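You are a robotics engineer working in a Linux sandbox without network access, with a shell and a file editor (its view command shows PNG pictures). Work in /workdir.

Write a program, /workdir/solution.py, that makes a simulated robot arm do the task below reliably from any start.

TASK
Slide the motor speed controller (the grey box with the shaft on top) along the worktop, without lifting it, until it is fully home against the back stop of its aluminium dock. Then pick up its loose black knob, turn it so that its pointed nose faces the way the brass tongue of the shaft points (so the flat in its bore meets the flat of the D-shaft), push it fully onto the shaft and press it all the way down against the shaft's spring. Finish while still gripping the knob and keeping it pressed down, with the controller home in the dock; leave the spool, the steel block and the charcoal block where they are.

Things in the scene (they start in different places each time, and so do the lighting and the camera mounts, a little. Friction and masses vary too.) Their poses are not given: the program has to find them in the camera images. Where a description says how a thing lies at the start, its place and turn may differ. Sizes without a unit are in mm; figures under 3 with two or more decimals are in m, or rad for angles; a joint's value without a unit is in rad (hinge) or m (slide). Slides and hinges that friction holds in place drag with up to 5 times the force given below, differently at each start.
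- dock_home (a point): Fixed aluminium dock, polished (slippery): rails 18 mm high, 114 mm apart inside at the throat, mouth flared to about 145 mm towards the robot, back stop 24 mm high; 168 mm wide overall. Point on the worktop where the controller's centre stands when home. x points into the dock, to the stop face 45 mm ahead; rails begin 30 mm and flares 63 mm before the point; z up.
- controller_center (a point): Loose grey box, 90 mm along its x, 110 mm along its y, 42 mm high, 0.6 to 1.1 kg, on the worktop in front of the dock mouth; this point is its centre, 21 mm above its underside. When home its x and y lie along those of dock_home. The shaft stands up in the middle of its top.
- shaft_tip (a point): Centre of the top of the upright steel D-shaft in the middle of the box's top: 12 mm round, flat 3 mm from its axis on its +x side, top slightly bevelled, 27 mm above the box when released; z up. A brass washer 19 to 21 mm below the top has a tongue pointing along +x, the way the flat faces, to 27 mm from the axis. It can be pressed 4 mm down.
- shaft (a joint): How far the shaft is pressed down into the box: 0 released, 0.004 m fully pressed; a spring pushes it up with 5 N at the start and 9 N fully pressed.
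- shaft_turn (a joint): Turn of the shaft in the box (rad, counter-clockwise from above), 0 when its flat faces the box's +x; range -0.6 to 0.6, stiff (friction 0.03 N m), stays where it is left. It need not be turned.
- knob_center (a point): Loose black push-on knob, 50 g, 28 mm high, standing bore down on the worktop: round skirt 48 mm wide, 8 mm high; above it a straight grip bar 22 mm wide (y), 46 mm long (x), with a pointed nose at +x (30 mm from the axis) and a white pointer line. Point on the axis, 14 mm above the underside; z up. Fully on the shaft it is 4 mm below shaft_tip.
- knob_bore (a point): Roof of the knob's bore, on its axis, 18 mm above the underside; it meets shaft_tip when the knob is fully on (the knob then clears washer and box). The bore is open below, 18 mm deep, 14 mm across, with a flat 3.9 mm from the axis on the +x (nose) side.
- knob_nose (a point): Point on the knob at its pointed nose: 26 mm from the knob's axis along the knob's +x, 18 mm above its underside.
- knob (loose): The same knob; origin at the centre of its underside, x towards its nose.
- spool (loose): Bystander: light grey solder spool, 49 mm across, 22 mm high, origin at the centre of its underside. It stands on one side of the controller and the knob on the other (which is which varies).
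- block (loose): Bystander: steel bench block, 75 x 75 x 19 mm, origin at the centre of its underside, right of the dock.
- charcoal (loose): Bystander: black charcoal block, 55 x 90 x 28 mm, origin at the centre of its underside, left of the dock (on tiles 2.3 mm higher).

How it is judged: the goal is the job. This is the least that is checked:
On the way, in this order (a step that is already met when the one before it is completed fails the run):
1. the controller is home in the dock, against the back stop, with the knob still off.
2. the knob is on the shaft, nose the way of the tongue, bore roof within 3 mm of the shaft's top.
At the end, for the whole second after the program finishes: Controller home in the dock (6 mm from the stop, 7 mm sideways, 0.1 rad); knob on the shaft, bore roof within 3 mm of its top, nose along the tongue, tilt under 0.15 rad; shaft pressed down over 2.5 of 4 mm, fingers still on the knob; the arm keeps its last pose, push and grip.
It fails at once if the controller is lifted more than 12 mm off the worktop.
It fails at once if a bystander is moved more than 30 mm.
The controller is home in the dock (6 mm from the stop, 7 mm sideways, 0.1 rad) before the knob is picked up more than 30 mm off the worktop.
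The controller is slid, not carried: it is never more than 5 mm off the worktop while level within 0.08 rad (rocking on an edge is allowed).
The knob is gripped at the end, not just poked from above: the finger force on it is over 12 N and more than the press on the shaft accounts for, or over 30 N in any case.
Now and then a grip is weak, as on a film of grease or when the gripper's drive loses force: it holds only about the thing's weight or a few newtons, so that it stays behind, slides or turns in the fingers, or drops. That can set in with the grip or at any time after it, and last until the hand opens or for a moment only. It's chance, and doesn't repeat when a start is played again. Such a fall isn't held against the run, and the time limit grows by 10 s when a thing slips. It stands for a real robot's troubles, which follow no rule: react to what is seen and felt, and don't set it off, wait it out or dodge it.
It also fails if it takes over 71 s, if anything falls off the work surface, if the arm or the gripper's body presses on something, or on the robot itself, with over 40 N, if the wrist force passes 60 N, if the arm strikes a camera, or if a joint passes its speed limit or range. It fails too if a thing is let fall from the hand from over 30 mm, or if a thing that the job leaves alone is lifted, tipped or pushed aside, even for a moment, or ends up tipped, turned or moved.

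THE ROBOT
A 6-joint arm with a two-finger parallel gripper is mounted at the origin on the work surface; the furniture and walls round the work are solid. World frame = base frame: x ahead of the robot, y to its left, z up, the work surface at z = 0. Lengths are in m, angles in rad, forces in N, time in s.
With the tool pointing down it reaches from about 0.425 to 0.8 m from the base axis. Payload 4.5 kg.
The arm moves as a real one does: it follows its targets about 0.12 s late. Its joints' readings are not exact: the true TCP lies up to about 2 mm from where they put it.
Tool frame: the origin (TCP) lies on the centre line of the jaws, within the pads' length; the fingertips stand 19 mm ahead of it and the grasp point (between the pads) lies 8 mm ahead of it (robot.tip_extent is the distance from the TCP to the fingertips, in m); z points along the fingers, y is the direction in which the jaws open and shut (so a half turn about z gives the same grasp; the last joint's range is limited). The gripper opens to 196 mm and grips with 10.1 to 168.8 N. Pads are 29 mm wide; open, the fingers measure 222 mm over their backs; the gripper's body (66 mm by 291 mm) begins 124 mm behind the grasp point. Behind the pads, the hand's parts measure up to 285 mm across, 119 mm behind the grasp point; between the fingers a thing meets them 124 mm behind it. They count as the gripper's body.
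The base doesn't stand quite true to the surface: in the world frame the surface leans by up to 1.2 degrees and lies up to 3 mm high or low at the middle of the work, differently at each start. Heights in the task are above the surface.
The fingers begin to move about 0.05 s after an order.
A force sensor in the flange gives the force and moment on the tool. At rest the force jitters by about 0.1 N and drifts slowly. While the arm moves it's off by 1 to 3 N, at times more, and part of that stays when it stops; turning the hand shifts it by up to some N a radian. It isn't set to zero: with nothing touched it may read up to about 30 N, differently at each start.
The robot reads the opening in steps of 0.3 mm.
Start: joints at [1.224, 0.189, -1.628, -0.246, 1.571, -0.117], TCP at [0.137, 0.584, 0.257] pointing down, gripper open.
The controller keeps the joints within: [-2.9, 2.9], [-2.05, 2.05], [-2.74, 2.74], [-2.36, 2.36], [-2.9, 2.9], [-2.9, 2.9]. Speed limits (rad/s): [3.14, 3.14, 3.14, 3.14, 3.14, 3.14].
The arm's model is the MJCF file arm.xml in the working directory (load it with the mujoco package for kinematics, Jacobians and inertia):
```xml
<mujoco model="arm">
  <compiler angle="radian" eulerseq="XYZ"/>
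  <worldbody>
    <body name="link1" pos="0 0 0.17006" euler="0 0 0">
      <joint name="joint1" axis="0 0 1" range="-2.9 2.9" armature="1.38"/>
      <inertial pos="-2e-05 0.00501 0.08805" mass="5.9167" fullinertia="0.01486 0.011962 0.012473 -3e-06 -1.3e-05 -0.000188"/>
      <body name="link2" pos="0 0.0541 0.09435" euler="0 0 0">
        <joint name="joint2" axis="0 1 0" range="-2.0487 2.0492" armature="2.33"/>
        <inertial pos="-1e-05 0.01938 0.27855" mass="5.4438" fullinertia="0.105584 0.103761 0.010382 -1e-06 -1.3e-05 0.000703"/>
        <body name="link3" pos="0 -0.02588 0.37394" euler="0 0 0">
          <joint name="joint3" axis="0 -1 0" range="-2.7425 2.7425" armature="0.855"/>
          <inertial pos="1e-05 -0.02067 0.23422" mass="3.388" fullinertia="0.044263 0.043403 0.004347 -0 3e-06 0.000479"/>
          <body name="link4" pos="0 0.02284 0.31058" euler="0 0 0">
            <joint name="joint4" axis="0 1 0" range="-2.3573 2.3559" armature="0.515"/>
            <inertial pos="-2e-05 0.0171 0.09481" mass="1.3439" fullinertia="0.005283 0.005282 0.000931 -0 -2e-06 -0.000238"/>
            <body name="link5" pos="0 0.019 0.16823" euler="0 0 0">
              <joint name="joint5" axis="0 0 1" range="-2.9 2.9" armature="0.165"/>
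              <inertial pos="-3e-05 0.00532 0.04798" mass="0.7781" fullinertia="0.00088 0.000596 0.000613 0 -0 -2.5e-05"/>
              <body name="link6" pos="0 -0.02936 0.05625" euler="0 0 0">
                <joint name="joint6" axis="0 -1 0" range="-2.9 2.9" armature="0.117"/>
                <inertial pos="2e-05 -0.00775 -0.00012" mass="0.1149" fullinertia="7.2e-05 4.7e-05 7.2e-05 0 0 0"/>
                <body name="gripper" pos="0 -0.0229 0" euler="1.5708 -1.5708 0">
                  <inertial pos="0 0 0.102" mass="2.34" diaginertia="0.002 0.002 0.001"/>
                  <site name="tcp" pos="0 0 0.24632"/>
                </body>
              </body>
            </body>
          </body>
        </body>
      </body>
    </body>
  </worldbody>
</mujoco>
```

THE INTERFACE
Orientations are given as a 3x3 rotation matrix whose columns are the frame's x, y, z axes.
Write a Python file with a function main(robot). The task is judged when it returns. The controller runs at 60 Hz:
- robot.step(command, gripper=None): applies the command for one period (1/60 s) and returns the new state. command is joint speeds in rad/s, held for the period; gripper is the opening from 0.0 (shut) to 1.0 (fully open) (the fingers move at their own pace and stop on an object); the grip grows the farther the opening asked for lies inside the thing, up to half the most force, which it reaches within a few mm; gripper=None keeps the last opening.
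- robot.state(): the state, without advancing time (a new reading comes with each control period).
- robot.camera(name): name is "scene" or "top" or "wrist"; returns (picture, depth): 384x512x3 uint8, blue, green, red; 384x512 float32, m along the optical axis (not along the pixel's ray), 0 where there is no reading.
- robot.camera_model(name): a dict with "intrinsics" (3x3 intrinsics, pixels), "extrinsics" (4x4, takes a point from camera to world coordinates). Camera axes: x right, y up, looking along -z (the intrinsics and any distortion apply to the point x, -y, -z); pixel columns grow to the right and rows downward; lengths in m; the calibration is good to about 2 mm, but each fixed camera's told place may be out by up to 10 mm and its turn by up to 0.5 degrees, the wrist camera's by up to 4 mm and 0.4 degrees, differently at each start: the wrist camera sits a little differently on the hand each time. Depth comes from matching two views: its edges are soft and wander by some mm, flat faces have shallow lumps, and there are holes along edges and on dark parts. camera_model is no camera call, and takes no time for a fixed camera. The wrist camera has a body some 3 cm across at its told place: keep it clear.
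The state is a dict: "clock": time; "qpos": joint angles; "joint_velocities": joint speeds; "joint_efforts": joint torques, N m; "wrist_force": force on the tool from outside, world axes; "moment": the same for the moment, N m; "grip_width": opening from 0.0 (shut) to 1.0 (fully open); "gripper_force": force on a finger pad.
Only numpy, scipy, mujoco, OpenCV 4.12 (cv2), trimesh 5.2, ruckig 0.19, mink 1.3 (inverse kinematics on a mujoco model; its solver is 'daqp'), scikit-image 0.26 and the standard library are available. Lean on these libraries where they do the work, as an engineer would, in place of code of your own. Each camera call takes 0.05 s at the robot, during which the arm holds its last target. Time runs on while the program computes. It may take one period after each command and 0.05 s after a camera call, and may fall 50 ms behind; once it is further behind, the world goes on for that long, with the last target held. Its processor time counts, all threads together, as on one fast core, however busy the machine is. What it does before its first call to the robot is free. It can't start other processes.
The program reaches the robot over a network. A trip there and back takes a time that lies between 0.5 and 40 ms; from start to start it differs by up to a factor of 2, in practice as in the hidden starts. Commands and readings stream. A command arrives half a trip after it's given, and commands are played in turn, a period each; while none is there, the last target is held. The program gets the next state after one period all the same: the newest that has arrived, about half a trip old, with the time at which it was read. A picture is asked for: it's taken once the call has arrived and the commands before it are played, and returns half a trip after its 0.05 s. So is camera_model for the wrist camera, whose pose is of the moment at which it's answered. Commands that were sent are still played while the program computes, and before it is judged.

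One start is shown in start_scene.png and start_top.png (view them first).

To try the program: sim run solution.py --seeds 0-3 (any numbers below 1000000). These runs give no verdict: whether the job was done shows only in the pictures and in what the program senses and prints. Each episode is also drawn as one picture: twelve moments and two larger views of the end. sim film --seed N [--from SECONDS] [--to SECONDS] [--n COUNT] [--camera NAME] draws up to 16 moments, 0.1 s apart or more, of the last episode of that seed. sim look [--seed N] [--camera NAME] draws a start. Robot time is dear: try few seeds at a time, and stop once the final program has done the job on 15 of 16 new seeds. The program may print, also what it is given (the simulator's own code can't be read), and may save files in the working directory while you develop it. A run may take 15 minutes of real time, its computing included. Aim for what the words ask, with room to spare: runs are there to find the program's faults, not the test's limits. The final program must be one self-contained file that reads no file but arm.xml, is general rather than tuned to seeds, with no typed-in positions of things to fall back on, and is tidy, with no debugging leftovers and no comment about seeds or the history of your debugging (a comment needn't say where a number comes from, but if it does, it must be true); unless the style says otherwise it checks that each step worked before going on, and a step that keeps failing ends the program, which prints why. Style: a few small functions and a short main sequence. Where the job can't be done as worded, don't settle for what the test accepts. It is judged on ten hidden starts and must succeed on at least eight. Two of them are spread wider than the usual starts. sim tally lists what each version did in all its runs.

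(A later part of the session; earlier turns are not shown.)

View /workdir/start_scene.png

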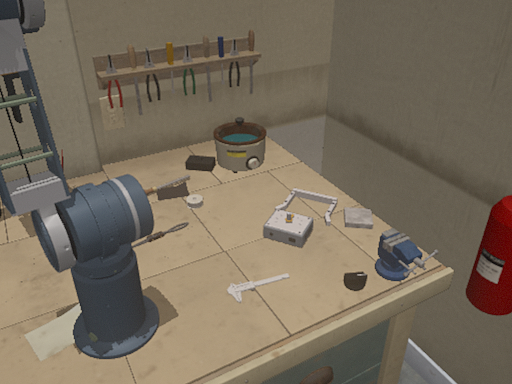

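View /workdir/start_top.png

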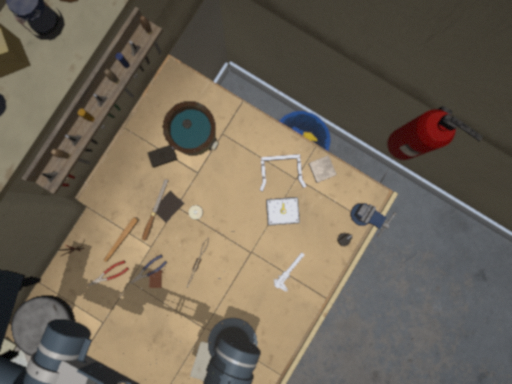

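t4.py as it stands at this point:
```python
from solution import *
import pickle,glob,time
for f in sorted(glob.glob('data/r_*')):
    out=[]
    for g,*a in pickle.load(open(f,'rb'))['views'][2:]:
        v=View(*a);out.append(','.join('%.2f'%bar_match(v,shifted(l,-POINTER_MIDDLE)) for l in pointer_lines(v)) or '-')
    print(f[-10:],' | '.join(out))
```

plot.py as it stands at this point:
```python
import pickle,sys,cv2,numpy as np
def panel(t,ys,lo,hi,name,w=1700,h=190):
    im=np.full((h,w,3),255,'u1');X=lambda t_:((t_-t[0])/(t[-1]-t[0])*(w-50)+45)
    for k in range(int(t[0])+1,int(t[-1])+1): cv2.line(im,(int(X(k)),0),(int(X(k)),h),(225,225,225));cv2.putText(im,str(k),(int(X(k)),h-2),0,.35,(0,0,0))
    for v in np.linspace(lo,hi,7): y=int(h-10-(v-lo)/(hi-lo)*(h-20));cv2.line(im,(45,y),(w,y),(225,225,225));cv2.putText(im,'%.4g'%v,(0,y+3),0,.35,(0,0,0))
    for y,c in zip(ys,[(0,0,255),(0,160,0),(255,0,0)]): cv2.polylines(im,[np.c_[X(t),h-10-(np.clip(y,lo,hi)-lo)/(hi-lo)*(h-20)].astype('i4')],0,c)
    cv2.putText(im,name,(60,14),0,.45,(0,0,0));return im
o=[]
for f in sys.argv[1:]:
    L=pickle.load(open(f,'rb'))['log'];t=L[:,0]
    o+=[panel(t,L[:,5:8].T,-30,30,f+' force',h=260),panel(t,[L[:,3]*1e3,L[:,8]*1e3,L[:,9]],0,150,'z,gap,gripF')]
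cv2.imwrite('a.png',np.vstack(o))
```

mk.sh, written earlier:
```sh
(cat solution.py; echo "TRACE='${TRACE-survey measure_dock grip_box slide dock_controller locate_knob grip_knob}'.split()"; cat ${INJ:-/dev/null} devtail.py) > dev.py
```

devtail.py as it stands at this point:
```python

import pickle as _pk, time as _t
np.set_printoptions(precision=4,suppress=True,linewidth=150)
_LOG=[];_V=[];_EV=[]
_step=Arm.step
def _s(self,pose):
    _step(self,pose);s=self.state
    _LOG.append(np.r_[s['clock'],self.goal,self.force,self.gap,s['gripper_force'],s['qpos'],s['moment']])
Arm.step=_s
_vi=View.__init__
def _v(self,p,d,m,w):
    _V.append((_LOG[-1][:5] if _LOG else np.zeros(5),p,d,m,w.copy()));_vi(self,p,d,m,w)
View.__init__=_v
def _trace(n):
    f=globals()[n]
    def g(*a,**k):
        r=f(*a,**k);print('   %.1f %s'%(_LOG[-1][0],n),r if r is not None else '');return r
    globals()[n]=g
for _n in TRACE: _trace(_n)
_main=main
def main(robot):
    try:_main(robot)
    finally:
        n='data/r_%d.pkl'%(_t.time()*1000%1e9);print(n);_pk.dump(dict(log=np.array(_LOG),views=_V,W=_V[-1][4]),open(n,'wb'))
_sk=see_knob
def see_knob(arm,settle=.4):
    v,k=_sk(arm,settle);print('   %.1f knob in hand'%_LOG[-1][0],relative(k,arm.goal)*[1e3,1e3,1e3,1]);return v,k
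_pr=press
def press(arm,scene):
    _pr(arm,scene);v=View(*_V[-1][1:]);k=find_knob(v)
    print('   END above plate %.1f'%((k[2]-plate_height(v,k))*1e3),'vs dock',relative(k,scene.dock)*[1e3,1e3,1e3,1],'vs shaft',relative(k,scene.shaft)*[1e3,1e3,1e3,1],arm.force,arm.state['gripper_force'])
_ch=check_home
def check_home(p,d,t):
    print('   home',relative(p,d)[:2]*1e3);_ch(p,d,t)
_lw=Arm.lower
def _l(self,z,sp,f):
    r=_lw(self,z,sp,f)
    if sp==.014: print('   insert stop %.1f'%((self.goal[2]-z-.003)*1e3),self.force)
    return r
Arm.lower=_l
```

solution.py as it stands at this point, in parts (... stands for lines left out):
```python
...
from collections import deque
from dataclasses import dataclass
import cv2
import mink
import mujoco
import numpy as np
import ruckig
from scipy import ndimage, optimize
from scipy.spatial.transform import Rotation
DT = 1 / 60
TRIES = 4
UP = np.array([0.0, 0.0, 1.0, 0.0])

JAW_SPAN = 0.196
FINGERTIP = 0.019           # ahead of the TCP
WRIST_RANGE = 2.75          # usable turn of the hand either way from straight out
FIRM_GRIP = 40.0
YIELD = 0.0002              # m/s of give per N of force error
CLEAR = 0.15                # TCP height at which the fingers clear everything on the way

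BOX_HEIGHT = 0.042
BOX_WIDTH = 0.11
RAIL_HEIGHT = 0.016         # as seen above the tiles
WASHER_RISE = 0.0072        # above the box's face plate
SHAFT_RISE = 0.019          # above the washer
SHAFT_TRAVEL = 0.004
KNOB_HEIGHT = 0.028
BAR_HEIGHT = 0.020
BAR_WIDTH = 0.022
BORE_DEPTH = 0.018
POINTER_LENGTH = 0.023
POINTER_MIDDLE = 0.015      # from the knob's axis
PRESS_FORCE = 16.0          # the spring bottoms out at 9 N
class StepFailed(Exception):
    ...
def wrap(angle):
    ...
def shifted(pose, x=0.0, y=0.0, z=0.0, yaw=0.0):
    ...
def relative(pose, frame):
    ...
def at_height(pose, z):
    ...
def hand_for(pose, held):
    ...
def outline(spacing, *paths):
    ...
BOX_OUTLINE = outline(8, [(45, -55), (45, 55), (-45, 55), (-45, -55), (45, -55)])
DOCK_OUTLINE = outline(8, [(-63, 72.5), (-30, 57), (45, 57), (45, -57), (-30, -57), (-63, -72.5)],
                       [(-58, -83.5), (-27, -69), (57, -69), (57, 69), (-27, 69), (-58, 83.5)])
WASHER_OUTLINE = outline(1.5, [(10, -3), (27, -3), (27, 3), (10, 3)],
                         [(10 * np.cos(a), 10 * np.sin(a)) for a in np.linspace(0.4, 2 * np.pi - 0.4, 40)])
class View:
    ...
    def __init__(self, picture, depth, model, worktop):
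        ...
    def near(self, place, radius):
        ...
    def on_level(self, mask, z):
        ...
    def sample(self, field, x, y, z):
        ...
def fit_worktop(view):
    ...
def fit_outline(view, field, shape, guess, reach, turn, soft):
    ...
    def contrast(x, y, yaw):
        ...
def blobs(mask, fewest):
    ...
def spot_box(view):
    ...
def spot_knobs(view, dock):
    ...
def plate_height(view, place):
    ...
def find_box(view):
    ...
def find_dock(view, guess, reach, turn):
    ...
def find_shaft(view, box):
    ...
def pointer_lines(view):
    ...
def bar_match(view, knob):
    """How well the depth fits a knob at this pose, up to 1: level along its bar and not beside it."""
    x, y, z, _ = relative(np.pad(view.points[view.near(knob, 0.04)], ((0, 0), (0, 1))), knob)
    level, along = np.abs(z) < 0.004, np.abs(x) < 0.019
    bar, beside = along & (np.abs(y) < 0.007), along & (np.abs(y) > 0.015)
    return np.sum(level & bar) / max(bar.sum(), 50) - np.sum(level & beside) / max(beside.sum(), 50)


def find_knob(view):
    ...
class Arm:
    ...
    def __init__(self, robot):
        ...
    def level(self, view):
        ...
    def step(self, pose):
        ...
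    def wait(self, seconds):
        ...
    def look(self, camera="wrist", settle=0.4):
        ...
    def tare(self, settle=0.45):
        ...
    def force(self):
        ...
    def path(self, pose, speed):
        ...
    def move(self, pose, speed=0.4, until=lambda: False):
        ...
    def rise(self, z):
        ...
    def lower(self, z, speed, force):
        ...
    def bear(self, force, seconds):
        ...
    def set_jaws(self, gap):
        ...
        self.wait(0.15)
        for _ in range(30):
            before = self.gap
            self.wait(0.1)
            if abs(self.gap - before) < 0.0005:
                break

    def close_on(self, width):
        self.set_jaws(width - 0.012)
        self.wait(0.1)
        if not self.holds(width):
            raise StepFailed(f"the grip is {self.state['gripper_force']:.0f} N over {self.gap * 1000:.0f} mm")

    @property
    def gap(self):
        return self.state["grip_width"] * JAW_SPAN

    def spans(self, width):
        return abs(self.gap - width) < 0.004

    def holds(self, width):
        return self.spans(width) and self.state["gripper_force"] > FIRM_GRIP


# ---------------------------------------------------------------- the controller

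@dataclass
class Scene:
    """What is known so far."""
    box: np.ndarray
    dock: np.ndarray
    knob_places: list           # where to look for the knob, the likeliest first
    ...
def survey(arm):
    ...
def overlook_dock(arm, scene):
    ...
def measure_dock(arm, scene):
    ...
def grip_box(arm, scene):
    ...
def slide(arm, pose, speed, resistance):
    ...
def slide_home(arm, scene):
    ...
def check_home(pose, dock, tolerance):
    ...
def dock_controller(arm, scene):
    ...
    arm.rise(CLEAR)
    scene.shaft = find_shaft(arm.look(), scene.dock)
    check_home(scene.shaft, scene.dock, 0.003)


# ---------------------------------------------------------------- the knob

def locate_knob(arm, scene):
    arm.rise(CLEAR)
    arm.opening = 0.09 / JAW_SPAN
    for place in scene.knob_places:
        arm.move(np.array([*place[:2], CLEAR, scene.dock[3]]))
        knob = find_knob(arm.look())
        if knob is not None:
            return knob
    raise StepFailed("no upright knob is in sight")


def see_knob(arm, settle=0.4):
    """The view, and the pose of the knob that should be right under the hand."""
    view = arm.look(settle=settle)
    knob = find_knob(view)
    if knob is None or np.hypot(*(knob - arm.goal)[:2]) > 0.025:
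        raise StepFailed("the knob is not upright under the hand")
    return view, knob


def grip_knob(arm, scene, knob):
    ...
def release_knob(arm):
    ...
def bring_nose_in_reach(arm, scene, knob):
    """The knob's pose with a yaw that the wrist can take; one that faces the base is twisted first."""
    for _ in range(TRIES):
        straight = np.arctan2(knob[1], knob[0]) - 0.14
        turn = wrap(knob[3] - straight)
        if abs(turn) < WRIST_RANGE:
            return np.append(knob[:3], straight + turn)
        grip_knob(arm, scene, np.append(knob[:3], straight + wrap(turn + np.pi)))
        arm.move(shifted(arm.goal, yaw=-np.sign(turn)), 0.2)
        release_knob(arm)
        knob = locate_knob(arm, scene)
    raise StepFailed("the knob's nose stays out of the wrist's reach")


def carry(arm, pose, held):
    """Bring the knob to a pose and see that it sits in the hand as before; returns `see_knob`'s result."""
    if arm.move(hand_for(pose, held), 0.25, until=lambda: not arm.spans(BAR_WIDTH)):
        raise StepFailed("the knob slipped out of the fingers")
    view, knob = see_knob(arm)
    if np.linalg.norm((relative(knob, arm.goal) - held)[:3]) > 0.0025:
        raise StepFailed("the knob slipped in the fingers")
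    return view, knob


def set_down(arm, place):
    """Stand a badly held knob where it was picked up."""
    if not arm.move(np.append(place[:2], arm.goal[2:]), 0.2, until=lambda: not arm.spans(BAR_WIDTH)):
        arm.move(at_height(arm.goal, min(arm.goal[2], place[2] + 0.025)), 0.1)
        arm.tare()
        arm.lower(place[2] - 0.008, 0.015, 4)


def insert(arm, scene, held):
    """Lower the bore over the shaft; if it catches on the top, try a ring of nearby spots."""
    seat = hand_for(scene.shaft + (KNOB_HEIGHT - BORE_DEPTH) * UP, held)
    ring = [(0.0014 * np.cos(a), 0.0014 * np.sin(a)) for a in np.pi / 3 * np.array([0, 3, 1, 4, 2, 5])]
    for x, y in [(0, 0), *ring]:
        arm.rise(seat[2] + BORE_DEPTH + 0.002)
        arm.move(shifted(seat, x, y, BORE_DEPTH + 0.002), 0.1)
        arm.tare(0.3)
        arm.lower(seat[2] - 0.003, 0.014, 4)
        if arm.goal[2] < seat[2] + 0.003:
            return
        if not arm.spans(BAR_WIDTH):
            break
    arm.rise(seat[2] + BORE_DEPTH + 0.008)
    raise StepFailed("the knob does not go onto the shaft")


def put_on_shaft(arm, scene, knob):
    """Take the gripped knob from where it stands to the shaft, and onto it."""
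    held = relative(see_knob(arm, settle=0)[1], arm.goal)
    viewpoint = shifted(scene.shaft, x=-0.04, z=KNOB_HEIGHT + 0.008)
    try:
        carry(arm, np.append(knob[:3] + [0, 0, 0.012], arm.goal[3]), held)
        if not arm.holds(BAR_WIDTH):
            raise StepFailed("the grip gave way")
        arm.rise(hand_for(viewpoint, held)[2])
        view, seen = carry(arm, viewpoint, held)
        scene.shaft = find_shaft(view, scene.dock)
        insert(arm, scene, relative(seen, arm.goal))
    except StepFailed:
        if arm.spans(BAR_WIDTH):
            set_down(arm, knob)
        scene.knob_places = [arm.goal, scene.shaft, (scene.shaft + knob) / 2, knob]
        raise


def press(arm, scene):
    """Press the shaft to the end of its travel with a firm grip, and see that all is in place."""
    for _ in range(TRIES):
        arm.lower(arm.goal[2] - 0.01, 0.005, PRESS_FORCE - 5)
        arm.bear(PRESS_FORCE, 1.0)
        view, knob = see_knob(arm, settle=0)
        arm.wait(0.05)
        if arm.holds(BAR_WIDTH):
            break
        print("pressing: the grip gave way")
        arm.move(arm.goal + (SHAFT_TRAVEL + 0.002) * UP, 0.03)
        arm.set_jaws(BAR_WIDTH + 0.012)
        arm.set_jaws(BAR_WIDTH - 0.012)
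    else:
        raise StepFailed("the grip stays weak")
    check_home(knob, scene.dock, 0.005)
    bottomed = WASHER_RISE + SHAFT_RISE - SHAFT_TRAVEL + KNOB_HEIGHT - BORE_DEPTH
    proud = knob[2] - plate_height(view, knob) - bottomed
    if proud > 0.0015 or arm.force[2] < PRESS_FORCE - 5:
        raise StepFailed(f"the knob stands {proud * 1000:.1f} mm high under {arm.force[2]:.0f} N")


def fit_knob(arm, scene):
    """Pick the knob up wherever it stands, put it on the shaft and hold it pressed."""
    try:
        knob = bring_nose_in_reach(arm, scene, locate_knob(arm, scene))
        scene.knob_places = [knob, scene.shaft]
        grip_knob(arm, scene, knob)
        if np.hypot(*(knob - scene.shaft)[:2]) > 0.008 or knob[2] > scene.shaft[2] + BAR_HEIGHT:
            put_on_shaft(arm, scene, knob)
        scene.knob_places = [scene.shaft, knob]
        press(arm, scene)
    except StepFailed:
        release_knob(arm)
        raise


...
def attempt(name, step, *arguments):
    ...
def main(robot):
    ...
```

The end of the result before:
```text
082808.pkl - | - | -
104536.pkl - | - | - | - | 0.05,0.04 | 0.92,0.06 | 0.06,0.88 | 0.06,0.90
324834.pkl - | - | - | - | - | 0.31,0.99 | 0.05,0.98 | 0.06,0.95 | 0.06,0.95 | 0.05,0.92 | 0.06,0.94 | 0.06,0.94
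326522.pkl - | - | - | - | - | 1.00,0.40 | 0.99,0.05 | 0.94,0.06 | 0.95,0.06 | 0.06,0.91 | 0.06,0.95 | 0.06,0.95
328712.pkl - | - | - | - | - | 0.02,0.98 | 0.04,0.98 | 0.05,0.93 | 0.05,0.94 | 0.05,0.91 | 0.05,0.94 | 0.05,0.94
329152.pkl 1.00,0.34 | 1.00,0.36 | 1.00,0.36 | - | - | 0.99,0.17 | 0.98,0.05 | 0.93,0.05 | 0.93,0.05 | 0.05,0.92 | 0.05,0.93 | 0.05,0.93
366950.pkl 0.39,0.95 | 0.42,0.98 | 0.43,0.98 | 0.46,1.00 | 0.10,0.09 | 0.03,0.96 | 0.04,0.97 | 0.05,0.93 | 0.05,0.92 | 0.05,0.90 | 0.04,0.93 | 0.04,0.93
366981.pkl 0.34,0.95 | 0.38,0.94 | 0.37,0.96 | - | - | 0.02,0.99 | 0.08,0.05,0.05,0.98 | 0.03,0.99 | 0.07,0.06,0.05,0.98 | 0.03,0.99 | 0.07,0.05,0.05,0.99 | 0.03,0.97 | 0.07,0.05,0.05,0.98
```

```bash
cd /workdir; cat > t5.py <<'E'
from solution import *
import pickle
V=pickle.load(open('data/r_214104536.pkl','rb'))['views']
o=[]
for i in (6,):
    v=View(*V[i][1:]);print(V[i][0],list(pointer_lines(v)))
    k=shifted(list(pointer_lines(v))[0],-.015)
    x, y, z, _ = relative(np.pad(v.points[v.near(k, 0.04)], ((0, 0), (0, 1))), k);print(len(x),np.percentile(z,[5,25,50,75,95]))
    ground = cv2.morphologyEx(v.grey, cv2.MORPH_OPEN, np.ones((9, 9)))
    o.append(np.hstack([V[i][1],np.dstack([(v.grey>1.7*ground+25).astype('u1')*255]*3)]))
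cv2.imwrite('b.png',np.vstack(o))
E
python t5.py
```

View /workdir/b.png

```text
[ 1.45917000e+01  4.31600363e-01  9.74731967e-02  1.15000000e-01
 -2.60208521e-17] [array([0.45832619, 0.09844824, 0.02508431, 2.05697997]), array([ 0.45832619,  0.09844824,  0.02508431, -1.08461268])]
48042 [-0.02553149  0.22758084  0.24363516  0.25388263  0.26015884]
```

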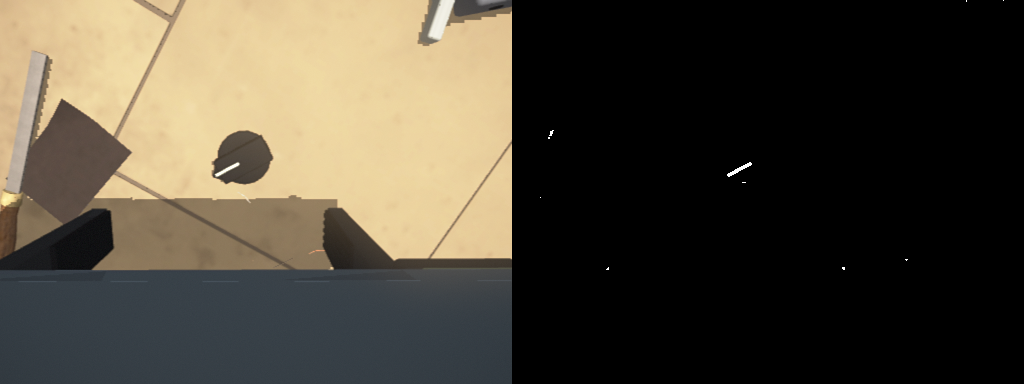

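```bash
cd /workdir; python - <<'E'
s=open('solution.py').read()
s=s.replace('''    x, y, z, _ = relative(np.pad(view.points[view.near(knob, 0.04)], ((0, 0), (0, 1))), knob)
''','''    points = view.points[view.near(knob, 0.04) & (view.height < knob[2] + 0.01)]
    x, y, z, _ = relative(np.pad(points, ((0, 0), (0, 1))), knob)
''')
open('solution.py','w').write(s)
E
python t4.py
cat >> devtail.py <<'E'
_m2=main
def main(robot):
    _m2(robot)
    L=np.array(_LOG);w=(L[:,9]<30)&((abs(L[:,8]-.022)<.002)|(abs(L[:,8]-.11)<.002))
    from scipy.ndimage import label,find_objects
    print('   weak spells',[(round(L[s][0,0],1),round(L[s][-1,0],1)) for s in find_objects(label(w)[0]) if len(L[s])>5])
E
sed -i "s/print('   %.1f knob in hand'/V and print('   %.1f knob in hand'/" devtail.py; sed -i '1a V=0' devtail.py
export TRACE="locate_knob"; sh mk.sh; sim run dev.py --seeds 6-13 | grep -v drawn
```

```text
082808.pkl - | - | -
104536.pkl - | - | - | - | 1.00,0.42 | 0.92,0.36 | 0.37,0.90 | 0.35,0.92
324834.pkl - | - | - | - | - | 0.39,1.00 | 0.36,0.97 | 0.38,0.95 | 0.35,0.95 | 0.35,0.92 | 0.38,0.95 | 0.38,0.95
326522.pkl - | - | - | - | - | 1.00,0.41 | 0.98,0.36 | 0.95,0.38 | 0.95,0.39 | 0.39,0.91 | 0.39,0.95 | 0.39,0.95
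328712.pkl - | - | - | - | - | 0.37,1.00 | 0.38,0.97 | 0.36,0.94 | 0.36,0.94 | 0.36,0.92 | 0.37,0.94 | 0.37,0.94
329152.pkl 1.00,0.34 | 1.00,0.36 | 1.00,0.36 | - | - | 1.00,0.34 | 0.97,0.41 | 0.94,0.36 | 0.94,0.35 | 0.36,0.93 | 0.34,0.94 | 0.34,0.94
366950.pkl 0.39,0.99 | 0.42,1.00 | 0.43,1.00 | 0.46,1.00 | 0.10,0.09 | 0.37,1.00 | 0.35,0.96 | 0.36,0.94 | 0.39,0.93 | 0.37,0.91 | 0.34,0.93 | 0.34,0.93
366981.pkl 0.34,0.96 | 0.38,0.96 | 0.37,0.97 | - | - | 0.35,1.00 | 0.25,0.19,0.38,0.98 | 0.36,1.00 | 0.23,0.19,0.39,0.98 | 0.37,1.00 | 0.22,0.19,0.38,0.98 | 0.36,1.00 | 0.22,0.17,0.39,0.98
seed 6: ran (28.72 s, 0.62 s of it while the program computed)
  peaks (forces smoothed over 0.04 s; joint_speed as a share of its limit): {'wrist_N': 23.58, 'joint_speed': 0.39}
  printed:
       home [0.0754 0.319 ]
       14.6 locate_knob [ 0.347  -0.2941  0.0258 -0.1943]
       insert stop -1.6 [-0.5711  0.3811  4.5545]
       home [ 1.6085 -0.1299]
       END above plate 32.3 vs dock [ 1.6085 -0.1299 57.3815  0.0366] vs shaft [ 1.5171 -0.5518  6.3091  0.0016] [-3.1917  1.3623 15.1575] 84.40049238502979
    Done: controller home, knob on the shaft and pressed with 15 N.
    data/r_214485751.pkl
       weak spells []
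seed 7: ran (55.31 s, 0.58 s of it while the program computed)
  peaks (forces smoothed over 0.04 s; joint_speed as a share of its limit): {'wrist_N': 22.71, 'joint_speed': 0.57}
  printed:
       home [0.5375 0.0208]
       14.8 locate_knob [0.4248 0.0348 0.0251 1.5224]
    fitting the knob: the grip gave way
       26.0 locate_knob [0.4242 0.0365 0.0251 1.5161]
    fitting the knob: the knob slipped in the fingers
       41.6 locate_knob [ 0.4252  0.0369  0.0251 -0.1   ]
       insert stop -1.3 [-1.2401  0.1307  4.5656]
       home [2.179  0.3167]
       END above plate 32.5 vs dock [ 2.179   0.3167 57.7789  0.0068] vs shaft [ 1.7492 -0.1143  6.5039  0.004 ] [-5.9439  0.9439 15.873 ] 84.40013347193599
    Done: controller home, knob on the shaft and pressed with 16 N.
    data/r_214519710.pkl
       weak spells [(np.float64(21.5), np.float64(21.7)), (np.float64(35.2), np.float64(35.3))]
seed 8: ran (28.47 s, 0.45 s of it while the program computed)
  peaks (forces smoothed over 0.04 s; joint_speed as a share of its limit): {'wrist_N': 24.65, 'joint_speed': 0.37}
  printed:
       home [ 0.4911 -0.1608]
       14.4 locate_knob [ 0.4835 -0.2907  0.0252 -0.0697]
       insert stop -1.6 [-1.033   0.3341  4.1919]
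       home [2.0942 0.4867]
       END above plate 32.2 vs dock [ 2.0942  0.4867 56.6129 -0.3381] vs shaft [1.567  0.1603 6.0901 0.0018] [-3.6055  0.5682 15.3714] 84.54514780622048
    Done: controller home, knob on the shaft and pressed with 15 N.
    data/r_214490022.pkl
       weak spells []
seed 9: ran (32.07 s, 0.53 s of it while the program computed)
  peaks (forces smoothed over 0.04 s; joint_speed as a share of its limit): {'wrist_N': 21.64, 'joint_speed': 0.57}
  printed:
       home [-1.1061 -0.1723]
       14.3 locate_knob [ 0.5186 -0.3661  0.0259  2.8844]
       insert stop -1.6 [-0.5344  0.9164  4.2253]
       home [ 0.7825 -0.205 ]
       END above plate 32.5 vs dock [ 0.7825 -0.205  57.5629  0.4146] vs shaft [ 1.0494 -0.6403  6.3313 -0.0004] [-5.3416  5.135  16.8909] 85.38939185384152
    Done: controller home, knob on the shaft and pressed with 17 N.
    data/r_214494311.pkl
       weak spells []
seed 10: ran (30.05 s, 0.61 s of it while the program computed)
  peaks (forces smoothed over 0.04 s; joint_speed as a share of its limit): {'wrist_N': 22.81, 'joint_speed': 0.57}
  printed:
       home [-0.2032  1.0866]
       14.6 locate_knob [ 0.5865 -0.3072  0.0267 -2.0915]
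       insert stop -1.6 [-1.2283 -0.2215  4.7492]
       home [2.0352 2.1846]
       END above plate 32.2 vs dock [ 2.0352  2.1846 57.2117 -0.3423] vs shaft [1.2287 0.2713 6.115  0.001 ] [-6.3289 -1.3485 16.2082] 86.62110167514965
    Done: controller home, knob on the shaft and pressed with 16 N.
    data/r_214526085.pkl
       weak spells []
seed 11: ran (36.04 s, 0.66 s of it while the program computed)
  peaks (forces smoothed over 0.04 s; joint_speed as a share of its limit): {'wrist_N': 24.33, 'joint_speed': 0.57}
  printed:
    docking: the grip gave way
       home [ 0.8253 -0.8317]
       19.9 locate_knob [0.5029 0.0844 0.0265 2.3743]
       insert stop -1.8 [-0.9858  0.42    4.5321]
       home [ 2.186  -1.0453]
       END above plate 32.2 vs dock [ 2.186  -1.0453 57.4121  0.0839] vs shaft [ 1.1985 -0.1594  6.1358  0.0013] [-7.0486  2.3156 16.4157] 84.40019294736302
    Done: controller home, knob on the shaft and pressed with 16 N.
    data/r_214536760.pkl
       weak spells []
seed 12: ran (32.77 s, 0.48 s of it while the program computed)
  peaks (forces smoothed over 0.04 s; joint_speed as a share of its limit): {'wrist_N': 23.65, 'joint_speed': 0.58}
  printed:
       home [0.4915 0.5688]
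       16.7 locate_knob [ 0.5612  0.1135  0.0247 -1.8291]
       insert stop -1.6 [-0.9778  0.8073  4.272 ]
       home [ 1.5509 -0.1521]
       END above plate 32.3 vs dock [ 1.5509 -0.1521 56.9389  0.4268] vs shaft [ 1.0674 -0.998   6.1588  0.0017] [-4.3917  3.0156 15.7719] 84.46670476878353
    Done: controller home, knob on the shaft and pressed with 16 N.
    data/r_214539230.pkl
       weak spells []
seed 13: ran (31.07 s, 0.62 s of it while the program computed)
  peaks (forces smoothed over 0.04 s; joint_speed as a share of its limit): {'wrist_N': 22.56, 'joint_speed': 0.58}
  printed:
       home [ 0.3741 -0.1428]
       15.2 locate_knob [0.5021 0.1548 0.026  1.8551]
       insert stop -1.8 [-0.4691  0.5784  4.7318]
       home [ 2.5658 -0.4369]
       END above plate 32.4 vs dock [ 2.5658 -0.4369 56.7042  0.4806] vs shaft [ 0.8854 -0.8856  6.0839  0.0008] [-5.0689  4.2242 16.2215] 84.40032128244638
    Done: controller home, knob on the shaft and pressed with 16 N.
    data/r_214563908.pkl
       weak spells []
8 run
```

```bash
cd /workdir; python plot.py data/r_214519710.pkl data/r_214536760.pkl; cat > t6.py <<'E'
from solution import *
import pickle,sys
np.set_printoptions(precision=2,suppress=True)
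V=pickle.load(open(sys.argv[1],'rb'))['views'][7:];o=[]
for g,*a in V:
    k=find_knob(View(*a));print('%.1f'%g[0],None if k is None else relative(k,g[1:])*[1e3,1e3,1e3,1])
    im=a[0][90:280,110:340].copy();cv2.putText(im,'%.1f'%g[0],(5,15),0,.5,(0,0,255));o.append(im)
o+=[o[0]*0]*(-len(o)%7)
cv2.imwrite('b.png',np.vstack([np.hstack(o[i:i+7]) for i in range(0,len(o),7)]))
E
python t6.py data/r_214519710.pkl
cat > inj1.py <<'E'
# aim 2.2 mm off, and pretend that the wrist has little range
WRIST_RANGE=1.6
_in=insert
def insert(arm,scene,held): _in(arm,scene,held+[.0014,-.0017,0,0])
E
INJ=inj1.py sh mk.sh; sim run dev.py --seeds 2 | grep -v drawn
```

View /workdir/a.png

View /workdir/b.png

```text
14.8 [  -5.14    1.05 -124.92    1.63]
17.4 [ -2.2   -2.49 -31.09   0.  ]
20.7 [0.07 0.11 1.54 0.01]
21.6 [ 0.12 -0.13  1.7   0.  ]
26.0 [  -0.85    1.63 -124.89    1.62]
28.6 [ -2.13  -2.49 -31.12   0.01]
31.9 [-0.09  0.09  1.52 -0.  ]
32.8 [-0.13 -0.02  1.65 -0.  ]
35.4 [ 0.67  0.79 -2.55 -0.01]
41.6 [   1.      0.49 -124.87    0.01]
43.0 [  0.3    0.   -31.14   0.  ]
46.2 [0.27 0.56 1.61 0.01]
47.0 [0.29 0.53 1.73 0.01]
49.3 [0.06 0.26 2.05 0.  ]
53.8 [1.81 0.15 4.28 0.01]
54.0 [1.81 0.15 4.28 0.01]
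seed 2: ran (48.75 s, 0.57 s of it while the program computed)
  peaks (forces smoothed over 0.04 s; joint_speed as a share of its limit): {'wrist_N': 23.08, 'joint_speed': 0.57}
  printed:
       0.2 survey Scene(box=array([ 0.5774, -0.0394,  0.042 , -0.3097]), dock=array([ 0.7109, -0.0682,  0.016 , -0.1633]), knob_places=[array([ 0.4887, -0.2728,  0.0231,  0.    ])], shaft=None, jaw_offset=0.0)
       3.4 measure_dock 
       6.8 grip_box [-0.0022 -0.0014  0.      0.    ]
       7.5 slide False
       9.9 slide False
       11.2 slide True
       home [ 0.0365 -0.2539]
       12.9 dock_controller 
       14.5 locate_knob [ 0.4782 -0.2785  0.025   1.8168]
    fitting the knob: the grip is 17 N over 22 mm
       22.9 locate_knob [ 0.478  -0.2784  0.025   1.8102]
       28.4 grip_knob 
       33.1 locate_knob [ 0.4743 -0.2773  0.025   0.8154]
       38.4 grip_knob 
       insert stop 13.8 [-0.7359  0.4605  4.1921]
       insert stop -1.6 [-3.7307 -0.9069  4.5745]
       home [1.8356 0.4165]
       END above plate 32.4 vs dock [ 1.8356  0.4165 57.3462  0.4154] vs shaft [1.6808 1.668  6.2742 0.0016] [-6.1403  1.2833 15.2401] 84.39989000558853
    Done: controller home, knob on the shaft and pressed with 15 N.
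    data/r_214656600.pkl
       weak spells [(np.float64(19.9), np.float64(20.1))]
1 run
```

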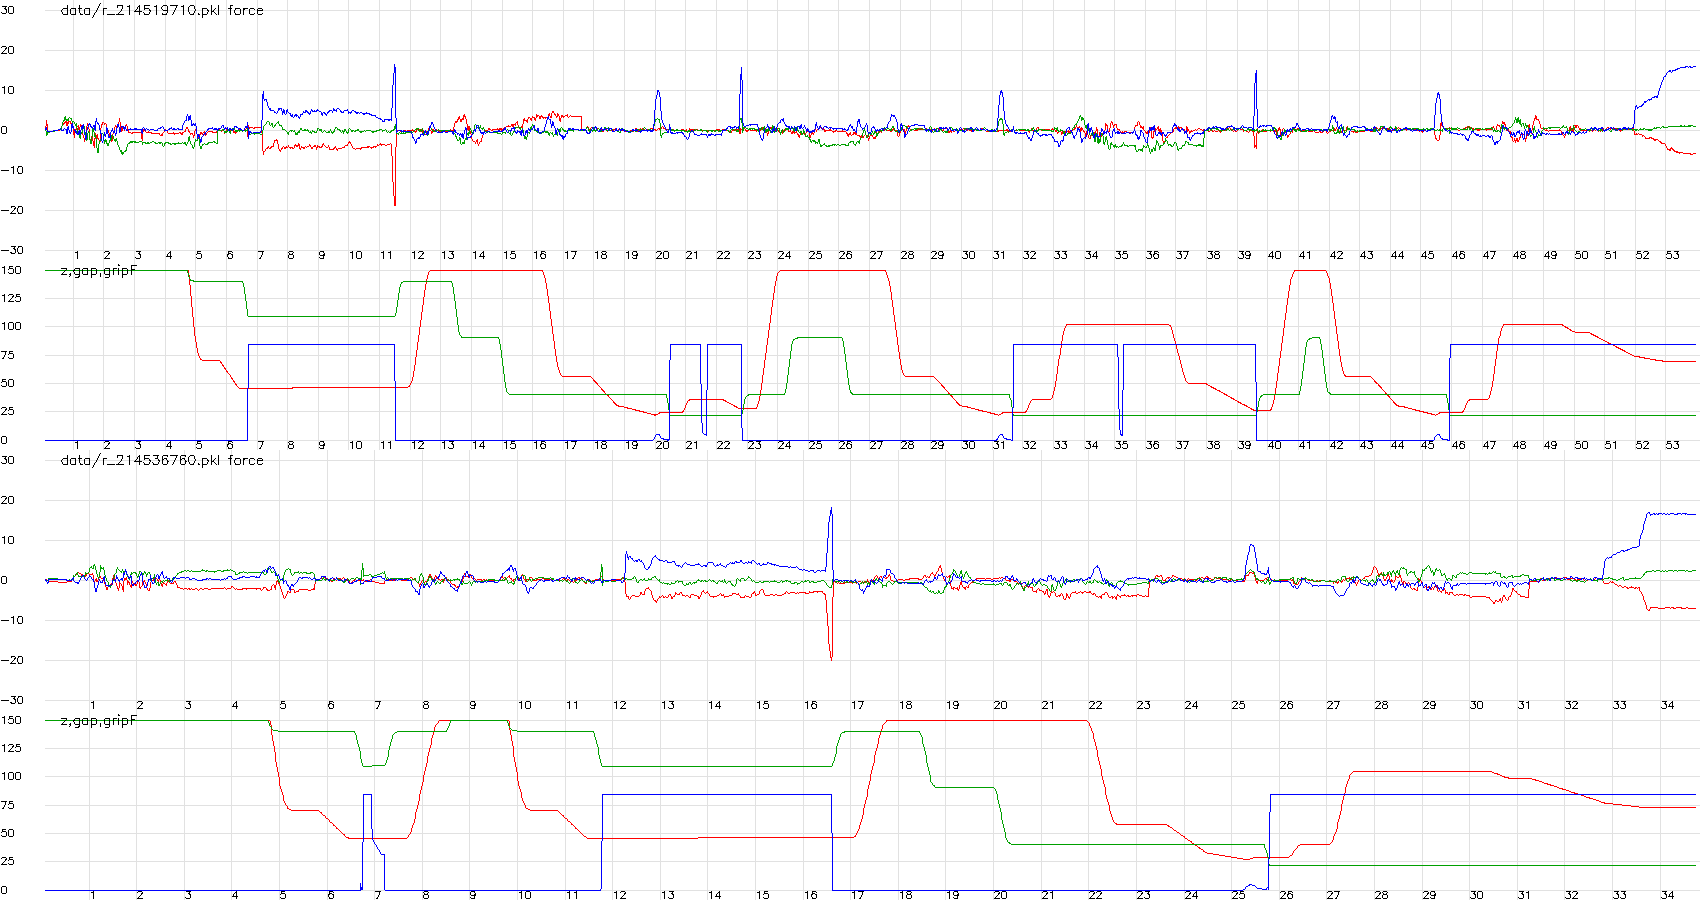

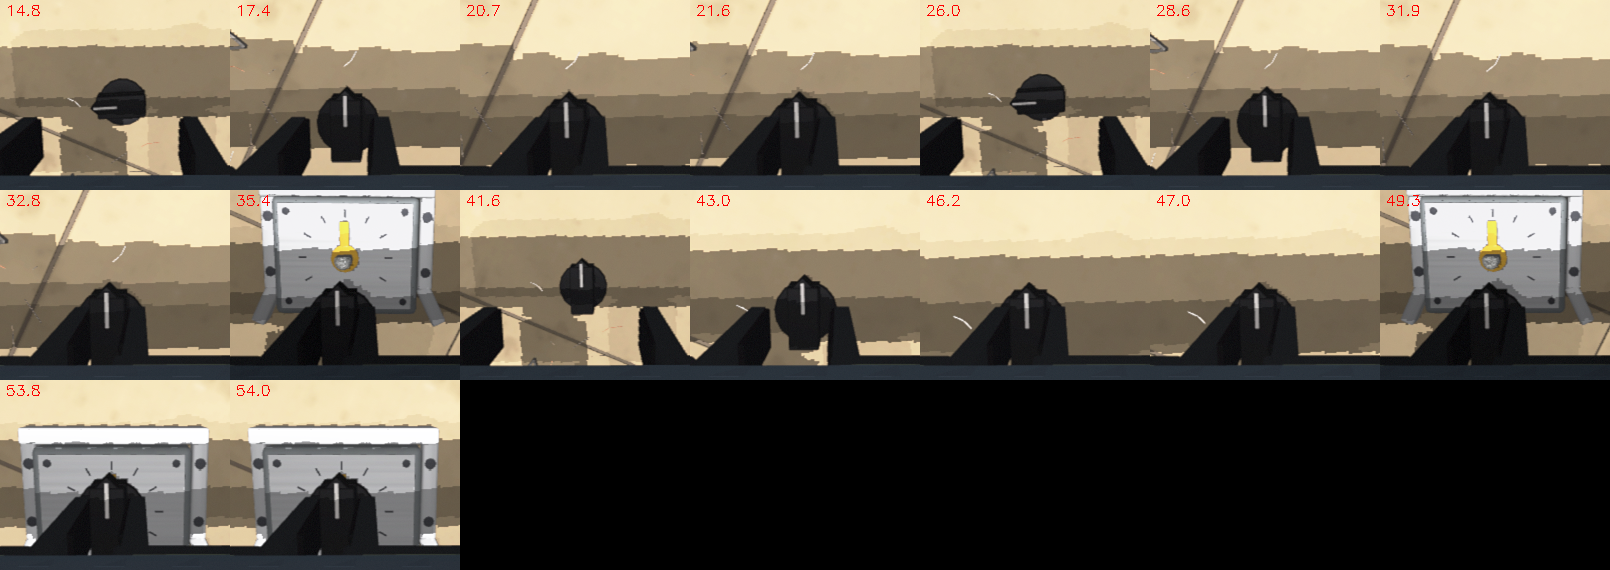

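```bash
cd /workdir; python - <<'E'
s=open('solution.py').read()
def between(a,b,new):
    global s
    i=s.index(a);j=s.index(b,i) if b else len(s);s=s[:i]+new+s[j:]
def rep(a,b):
    global s
    assert s.count(a)==1,a
    s=s.replace(a,b)
between("    def close_on(","    @property\n    def gap",'''    def close_on(self, width):
        """Grip a thing of this width; a weak grip is opened and taken again."""
        for _ in range(TRIES):
            self.set_jaws(width - SQUEEZE)
            self.wait(0.1)
            if self.holds(width):
                return
            print(f"the grip is only {self.state['gripper_force']:.0f} N over {self.gap * 1000:.0f} mm")
            self.set_jaws(width + SQUEEZE)
        raise StepFailed("no firm grip")

''')
between("    def spans(","\n\n# ------",'''    def holds(self, width):
        return abs(self.gap - width) < 0.004 and self.state["gripper_force"] > FIRM_GRIP

    def empty(self):
        """Whether the fingers have closed as far as they were told to, on nothing."""
        return self.gap < self.opening * JAW_SPAN + 0.004
''')
rep("FIRM_GRIP = 40.0\n","SQUEEZE = 0.012             # how far inside a thing the jaws are sent, for full force\nFIRM_GRIP = 40.0\n")
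between("def locate_knob(","def see_knob(",'''def straight_out(place):
    """The hand's yaw over a place with the last joint near the middle of its range."""
    return np.arctan2(place[1], place[0]) - 0.14


def locate_knob(arm, scene):
    arm.rise(CLEAR)
    arm.opening = 0.09 / JAW_SPAN
    for place in scene.knob_places:
        yaw = np.clip(arm.goal[3], straight_out(place) - WRIST_RANGE, straight_out(place) + WRIST_RANGE)
        arm.move(np.array([*place[:2], CLEAR, yaw]))
        knob = find_knob(arm.look())
        if knob is not None:
            return knob
    raise StepFailed("no upright knob is in sight")


''')
rep("straight = np.arctan2(knob[1], knob[0]) - 0.14","straight = straight_out(knob)")
between("def carry(","def fit_knob(",'''def carry(arm, pose, held):
    """Bring the knob to a pose; returns the view from there and the knob's pose in the hand."""
    if arm.move(hand_for(pose, held), 0.25, until=arm.empty):
        raise StepFailed("the knob slipped out of the fingers")
    view, knob = see_knob(arm)
    now = relative(knob, arm.goal)
    if np.linalg.norm((now - held)[:3]) > 0.0025:
        raise StepFailed("the knob slipped in the fingers")
    return view, now


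def set_down(arm, place):
    """Stand a badly held knob where it was picked up."""
    if not arm.move(np.append(place[:2], arm.goal[2:]), 0.2, until=arm.empty):
        arm.move(at_height(arm.goal, min(arm.goal[2], place[2] + 0.022)), 0.15)
        arm.tare()
        arm.lower(place[2] - 0.008, 0.015, 4)


def insert(arm, scene, held):
    """Lower the bore over the shaft; if it catches on the top, try a ring of nearby spots."""
    start = arm.goal
    seat = hand_for(scene.shaft + (KNOB_HEIGHT - BORE_DEPTH) * UP, held)
    ring = [(0.0014 * np.cos(a), 0.0014 * np.sin(a)) for a in np.pi / 3 * np.array([0, 3, 1, 4, 2, 5])]
    arm.tare(0)
    for x, y in [(0, 0), *ring]:
        mouth = shifted(seat, x, y, BORE_DEPTH + 0.003)
        arm.rise(mouth[2])
        arm.move(at_height(mouth, arm.goal[2]), 0.1)
        if arm.lower(mouth[2], 0.025, 6) or arm.empty():
            break
        arm.lower(seat[2] - 0.003, 0.014, 4)
        if arm.goal[2] < seat[2] + 0.003:
            return
    arm.rise(start[2])
    raise StepFailed("the knob does not go onto the shaft")


def put_on_shaft(arm, scene, knob):
    """Take the gripped knob from where it stands to the shaft, and onto it.

    The shaft is measured on the way, by the same camera at the same yaw as the held knob,
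    so that the error in the camera's mount cancels.
    """
    over = KNOB_HEIGHT + 0.016
    try:
        held = relative(see_knob(arm, settle=0)[1], arm.goal)
        carry(arm, np.append(knob[:3] + [0, 0, 0.012], arm.goal[3]), held)
        if not arm.holds(BAR_WIDTH):
            raise StepFailed("the grip gave way")
        arm.rise(scene.shaft[2] + over - held[2])
        view, held = carry(arm, shifted(scene.shaft, x=-0.04, z=over), held)
        scene.shaft = find_shaft(view, scene.dock)
        _, held = carry(arm, shifted(scene.shaft, z=over), held)
        insert(arm, scene, held)
    except StepFailed:
        if not arm.empty():
            set_down(arm, knob)
        scene.knob_places = [arm.goal, scene.shaft, (scene.shaft + knob) / 2, knob]
        raise


def press(arm, scene):
    """Press the shaft to the end of its travel with a firm grip, and see that all is in place."""
    for _ in range(TRIES):
        arm.lower(arm.goal[2] - 0.014, 0.005, PRESS_FORCE - 5)
        arm.bear(PRESS_FORCE, 1.0)
        view, knob = see_knob(arm, settle=0)
        arm.wait(0.1)
        if arm.holds(BAR_WIDTH) and arm.force[2] > PRESS_FORCE - 5:
            break
        print("the grip gave way while pressing")
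        arm.move(arm.goal + (SHAFT_TRAVEL + 0.003) * UP, 0.03)
        arm.set_jaws(BAR_WIDTH + SQUEEZE)
        arm.close_on(BAR_WIDTH)
    else:
        raise StepFailed("the knob cannot be held down")
    check_home(knob, scene.dock, 0.005)
    bottomed = WASHER_RISE + SHAFT_RISE - SHAFT_TRAVEL + KNOB_HEIGHT - BORE_DEPTH
    proud = knob[2] - plate_height(view, knob) - bottomed
    if proud > 0.0015:
        raise StepFailed(f"the pressed knob stands {proud * 1000:.1f} mm too high")


''')
open('solution.py','w').write(s)
E
cat solution.py - > probe2.py <<'E'
import pickle
def main(robot):
    arm=Arm(robot);d=(*robot.camera('top'),robot.camera_model('top'))
    try:
        s=survey(arm);print(s.box.round(3),s.dock.round(3),relative(s.box,s.dock).round(3),[k.round(3)[:3] for k in s.knob_places])
    except StepFailed as e: print('FAIL',e)
    pickle.dump(d,open('data/t_%d.pkl'%np.random.default_rng().integers(1e9),'wb'))
E
sim run probe2.py --seeds 100-131 | grep -E '^    |rror'
```

```text
    [ 0.523 -0.072  0.042 -0.104] [ 0.662 -0.097  0.016 -0.198] [-0.141 -0.003  0.026  0.094] [array([ 0.604, -0.28 ,  0.024])]
    [ 0.541 -0.059  0.042  0.022] [ 0.672 -0.059  0.016  0.048] [-0.131  0.006  0.026 -0.026] [array([0.451, 0.167, 0.025])]
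    [ 0.463 -0.077  0.042 -0.028] [ 0.594 -0.088  0.016 -0.074] [-0.131  0.     0.026  0.046] [array([0.417, 0.148, 0.023]), array([0.393, 0.307, 0.018])]
    [ 0.518 -0.074  0.042  0.183] [ 0.647 -0.047  0.016  0.156] [-0.131 -0.006  0.026  0.027] [array([0.486, 0.052, 0.023]), array([0.379, 0.319, 0.016])]
    [ 0.459  0.007  0.042 -0.124] [ 0.598 -0.016  0.016 -0.161] [-0.14  -0.     0.026  0.036] [array([ 0.502, -0.199,  0.024])]
    [0.477 0.006 0.042 0.004] [ 0.614  0.012  0.016 -0.03 ] [-0.137 -0.01   0.026  0.034] [array([0.506, 0.178, 0.026]), array([0.388, 0.321, 0.019])]
    [ 0.492 -0.019  0.042 -0.11 ] [ 0.621 -0.016  0.016 -0.061] [-0.128 -0.011  0.026 -0.048] [array([ 0.47 , -0.323,  0.023])]
    [ 0.449 -0.082  0.042  0.09 ] [ 0.592 -0.084  0.016 -0.009] [-0.143  0.001  0.026  0.099] [array([0.471, 0.12 , 0.023]), array([0.378, 0.295, 0.017])]
    [ 0.526 -0.122  0.042  0.174] [ 0.653 -0.095  0.016  0.188] [-0.13  -0.003  0.026 -0.014] [array([0.479, 0.095, 0.025]), array([0.382, 0.293, 0.017])]
    [ 0.421 -0.066  0.042 -0.03 ] [ 0.558 -0.069  0.016 -0.043] [-0.137 -0.003  0.026  0.013] [array([ 0.435, -0.339,  0.027]), array([0.376, 0.285, 0.019])]
    [ 0.481 -0.021  0.042 -0.068] [ 0.624 -0.043  0.016 -0.11 ] [-0.145  0.006  0.026  0.042] [array([ 0.453, -0.245,  0.02 ])]
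    [ 0.478 -0.105  0.042  0.162] [ 0.61  -0.091  0.016  0.046] [-0.133 -0.008  0.026  0.116] [array([ 0.384, -0.251,  0.024])]
    [ 0.487  0.025  0.042 -0.199] [ 0.628 -0.001  0.016 -0.198] [-0.143 -0.002  0.026 -0.001] [array([0.455, 0.163, 0.025]), array([0.384, 0.307, 0.019])]
    [ 0.513 -0.138  0.042 -0.044] [ 0.648 -0.141  0.016  0.032] [-0.135  0.008  0.026 -0.076] [array([0.447, 0.185, 0.022])]
    [ 0.425 -0.03   0.042 -0.179] [ 0.555 -0.044  0.016 -0.134] [-0.131 -0.003  0.026 -0.045] [array([ 0.34 , -0.316,  0.022]), array([0.362, 0.294, 0.02 ])]
    [ 0.441 -0.1    0.042  0.088] [ 0.584 -0.072  0.016  0.123] [-0.145 -0.01   0.026 -0.035] [array([ 0.523, -0.371,  0.025]), array([0.372, 0.301, 0.021])]
    [ 0.429 -0.117  0.042  0.119] [ 0.557 -0.107  0.016  0.06 ] [-0.129 -0.002  0.026  0.06 ] [array([ 0.561, -0.262,  0.024])]
    [ 0.425 -0.118  0.042 -0.089] [ 0.556 -0.119  0.016 -0.043] [-0.132 -0.004  0.026 -0.046] [array([ 0.351, -0.308,  0.025])]
    [ 0.457 -0.118  0.042  0.061] [ 0.595 -0.128  0.016 -0.057] [-0.138  0.002  0.026  0.118] [array([0.45 , 0.085, 0.025])]
    [ 0.486 -0.003  0.042 -0.227] [ 0.617 -0.013  0.016 -0.165] [-0.13  -0.012  0.026 -0.062] [array([ 0.405, -0.328,  0.025]), array([0.379, 0.314, 0.017])]
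    [ 0.437 -0.15   0.042 -0.009] [ 0.57  -0.144  0.016  0.075] [-0.133  0.005  0.026 -0.084] [array([ 0.362, -0.276,  0.025]), array([0.374, 0.292, 0.021])]
    [ 0.409 -0.183  0.042 -0.012] [ 0.545 -0.182  0.016  0.042] [-0.136  0.005  0.026 -0.054] [array([ 0.392, -0.326,  0.024])]
    [ 0.48  -0.132  0.042 -0.202] [ 0.61  -0.147  0.016 -0.103] [-0.131  0.002  0.026 -0.099] [array([0.415, 0.187, 0.025])]
    [ 0.58  -0.004  0.042 -0.143] [ 0.722 -0.027  0.016 -0.122] [-0.143  0.006  0.026 -0.022] [array([0.471, 0.07 , 0.025])]
    [ 0.465 -0.143  0.042  0.095] [ 0.6   -0.139  0.016  0.094] [-0.134  0.009  0.026  0.002] [array([0.383, 0.214, 0.022])]
    [ 0.556 -0.033  0.042 -0.033] [ 0.698 -0.055  0.016 -0.101] [-0.143  0.008  0.026  0.068] [array([ 0.455, -0.241,  0.025])]
    [ 0.537 -0.115  0.042  0.305] [ 0.678 -0.078  0.016  0.203] [-0.146 -0.008  0.026  0.103] [array([ 0.384, -0.242,  0.023]), array([0.38 , 0.3  , 0.018])]
    [ 0.409 -0.111  0.042  0.241] [ 0.546 -0.094  0.016  0.17 ] [-0.138  0.007  0.026  0.071] [array([ 0.399, -0.354,  0.023])]
    [ 0.523 -0.095  0.042  0.07 ] [ 0.667 -0.084  0.016  0.12 ] [-0.144  0.007  0.026 -0.05 ] [array([0.492, 0.153, 0.023])]
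    [ 0.467 -0.158  0.042  0.109] [ 0.6   -0.142  0.016  0.166] [-0.134  0.006  0.026 -0.057] [array([0.408, 0.166, 0.023])]
    [ 0.495 -0.07   0.042 -0.026] [ 0.623 -0.073  0.016 -0.033] [-0.128 -0.002  0.026  0.008] [array([ 0.511, -0.327,  0.022])]
    [ 0.439  0.005  0.042 -0.135] [ 0.581 -0.024  0.016 -0.158] [-0.145  0.007  0.026  0.023] [array([ 0.493, -0.321,  0.024]), array([0.38 , 0.299, 0.019])]
```

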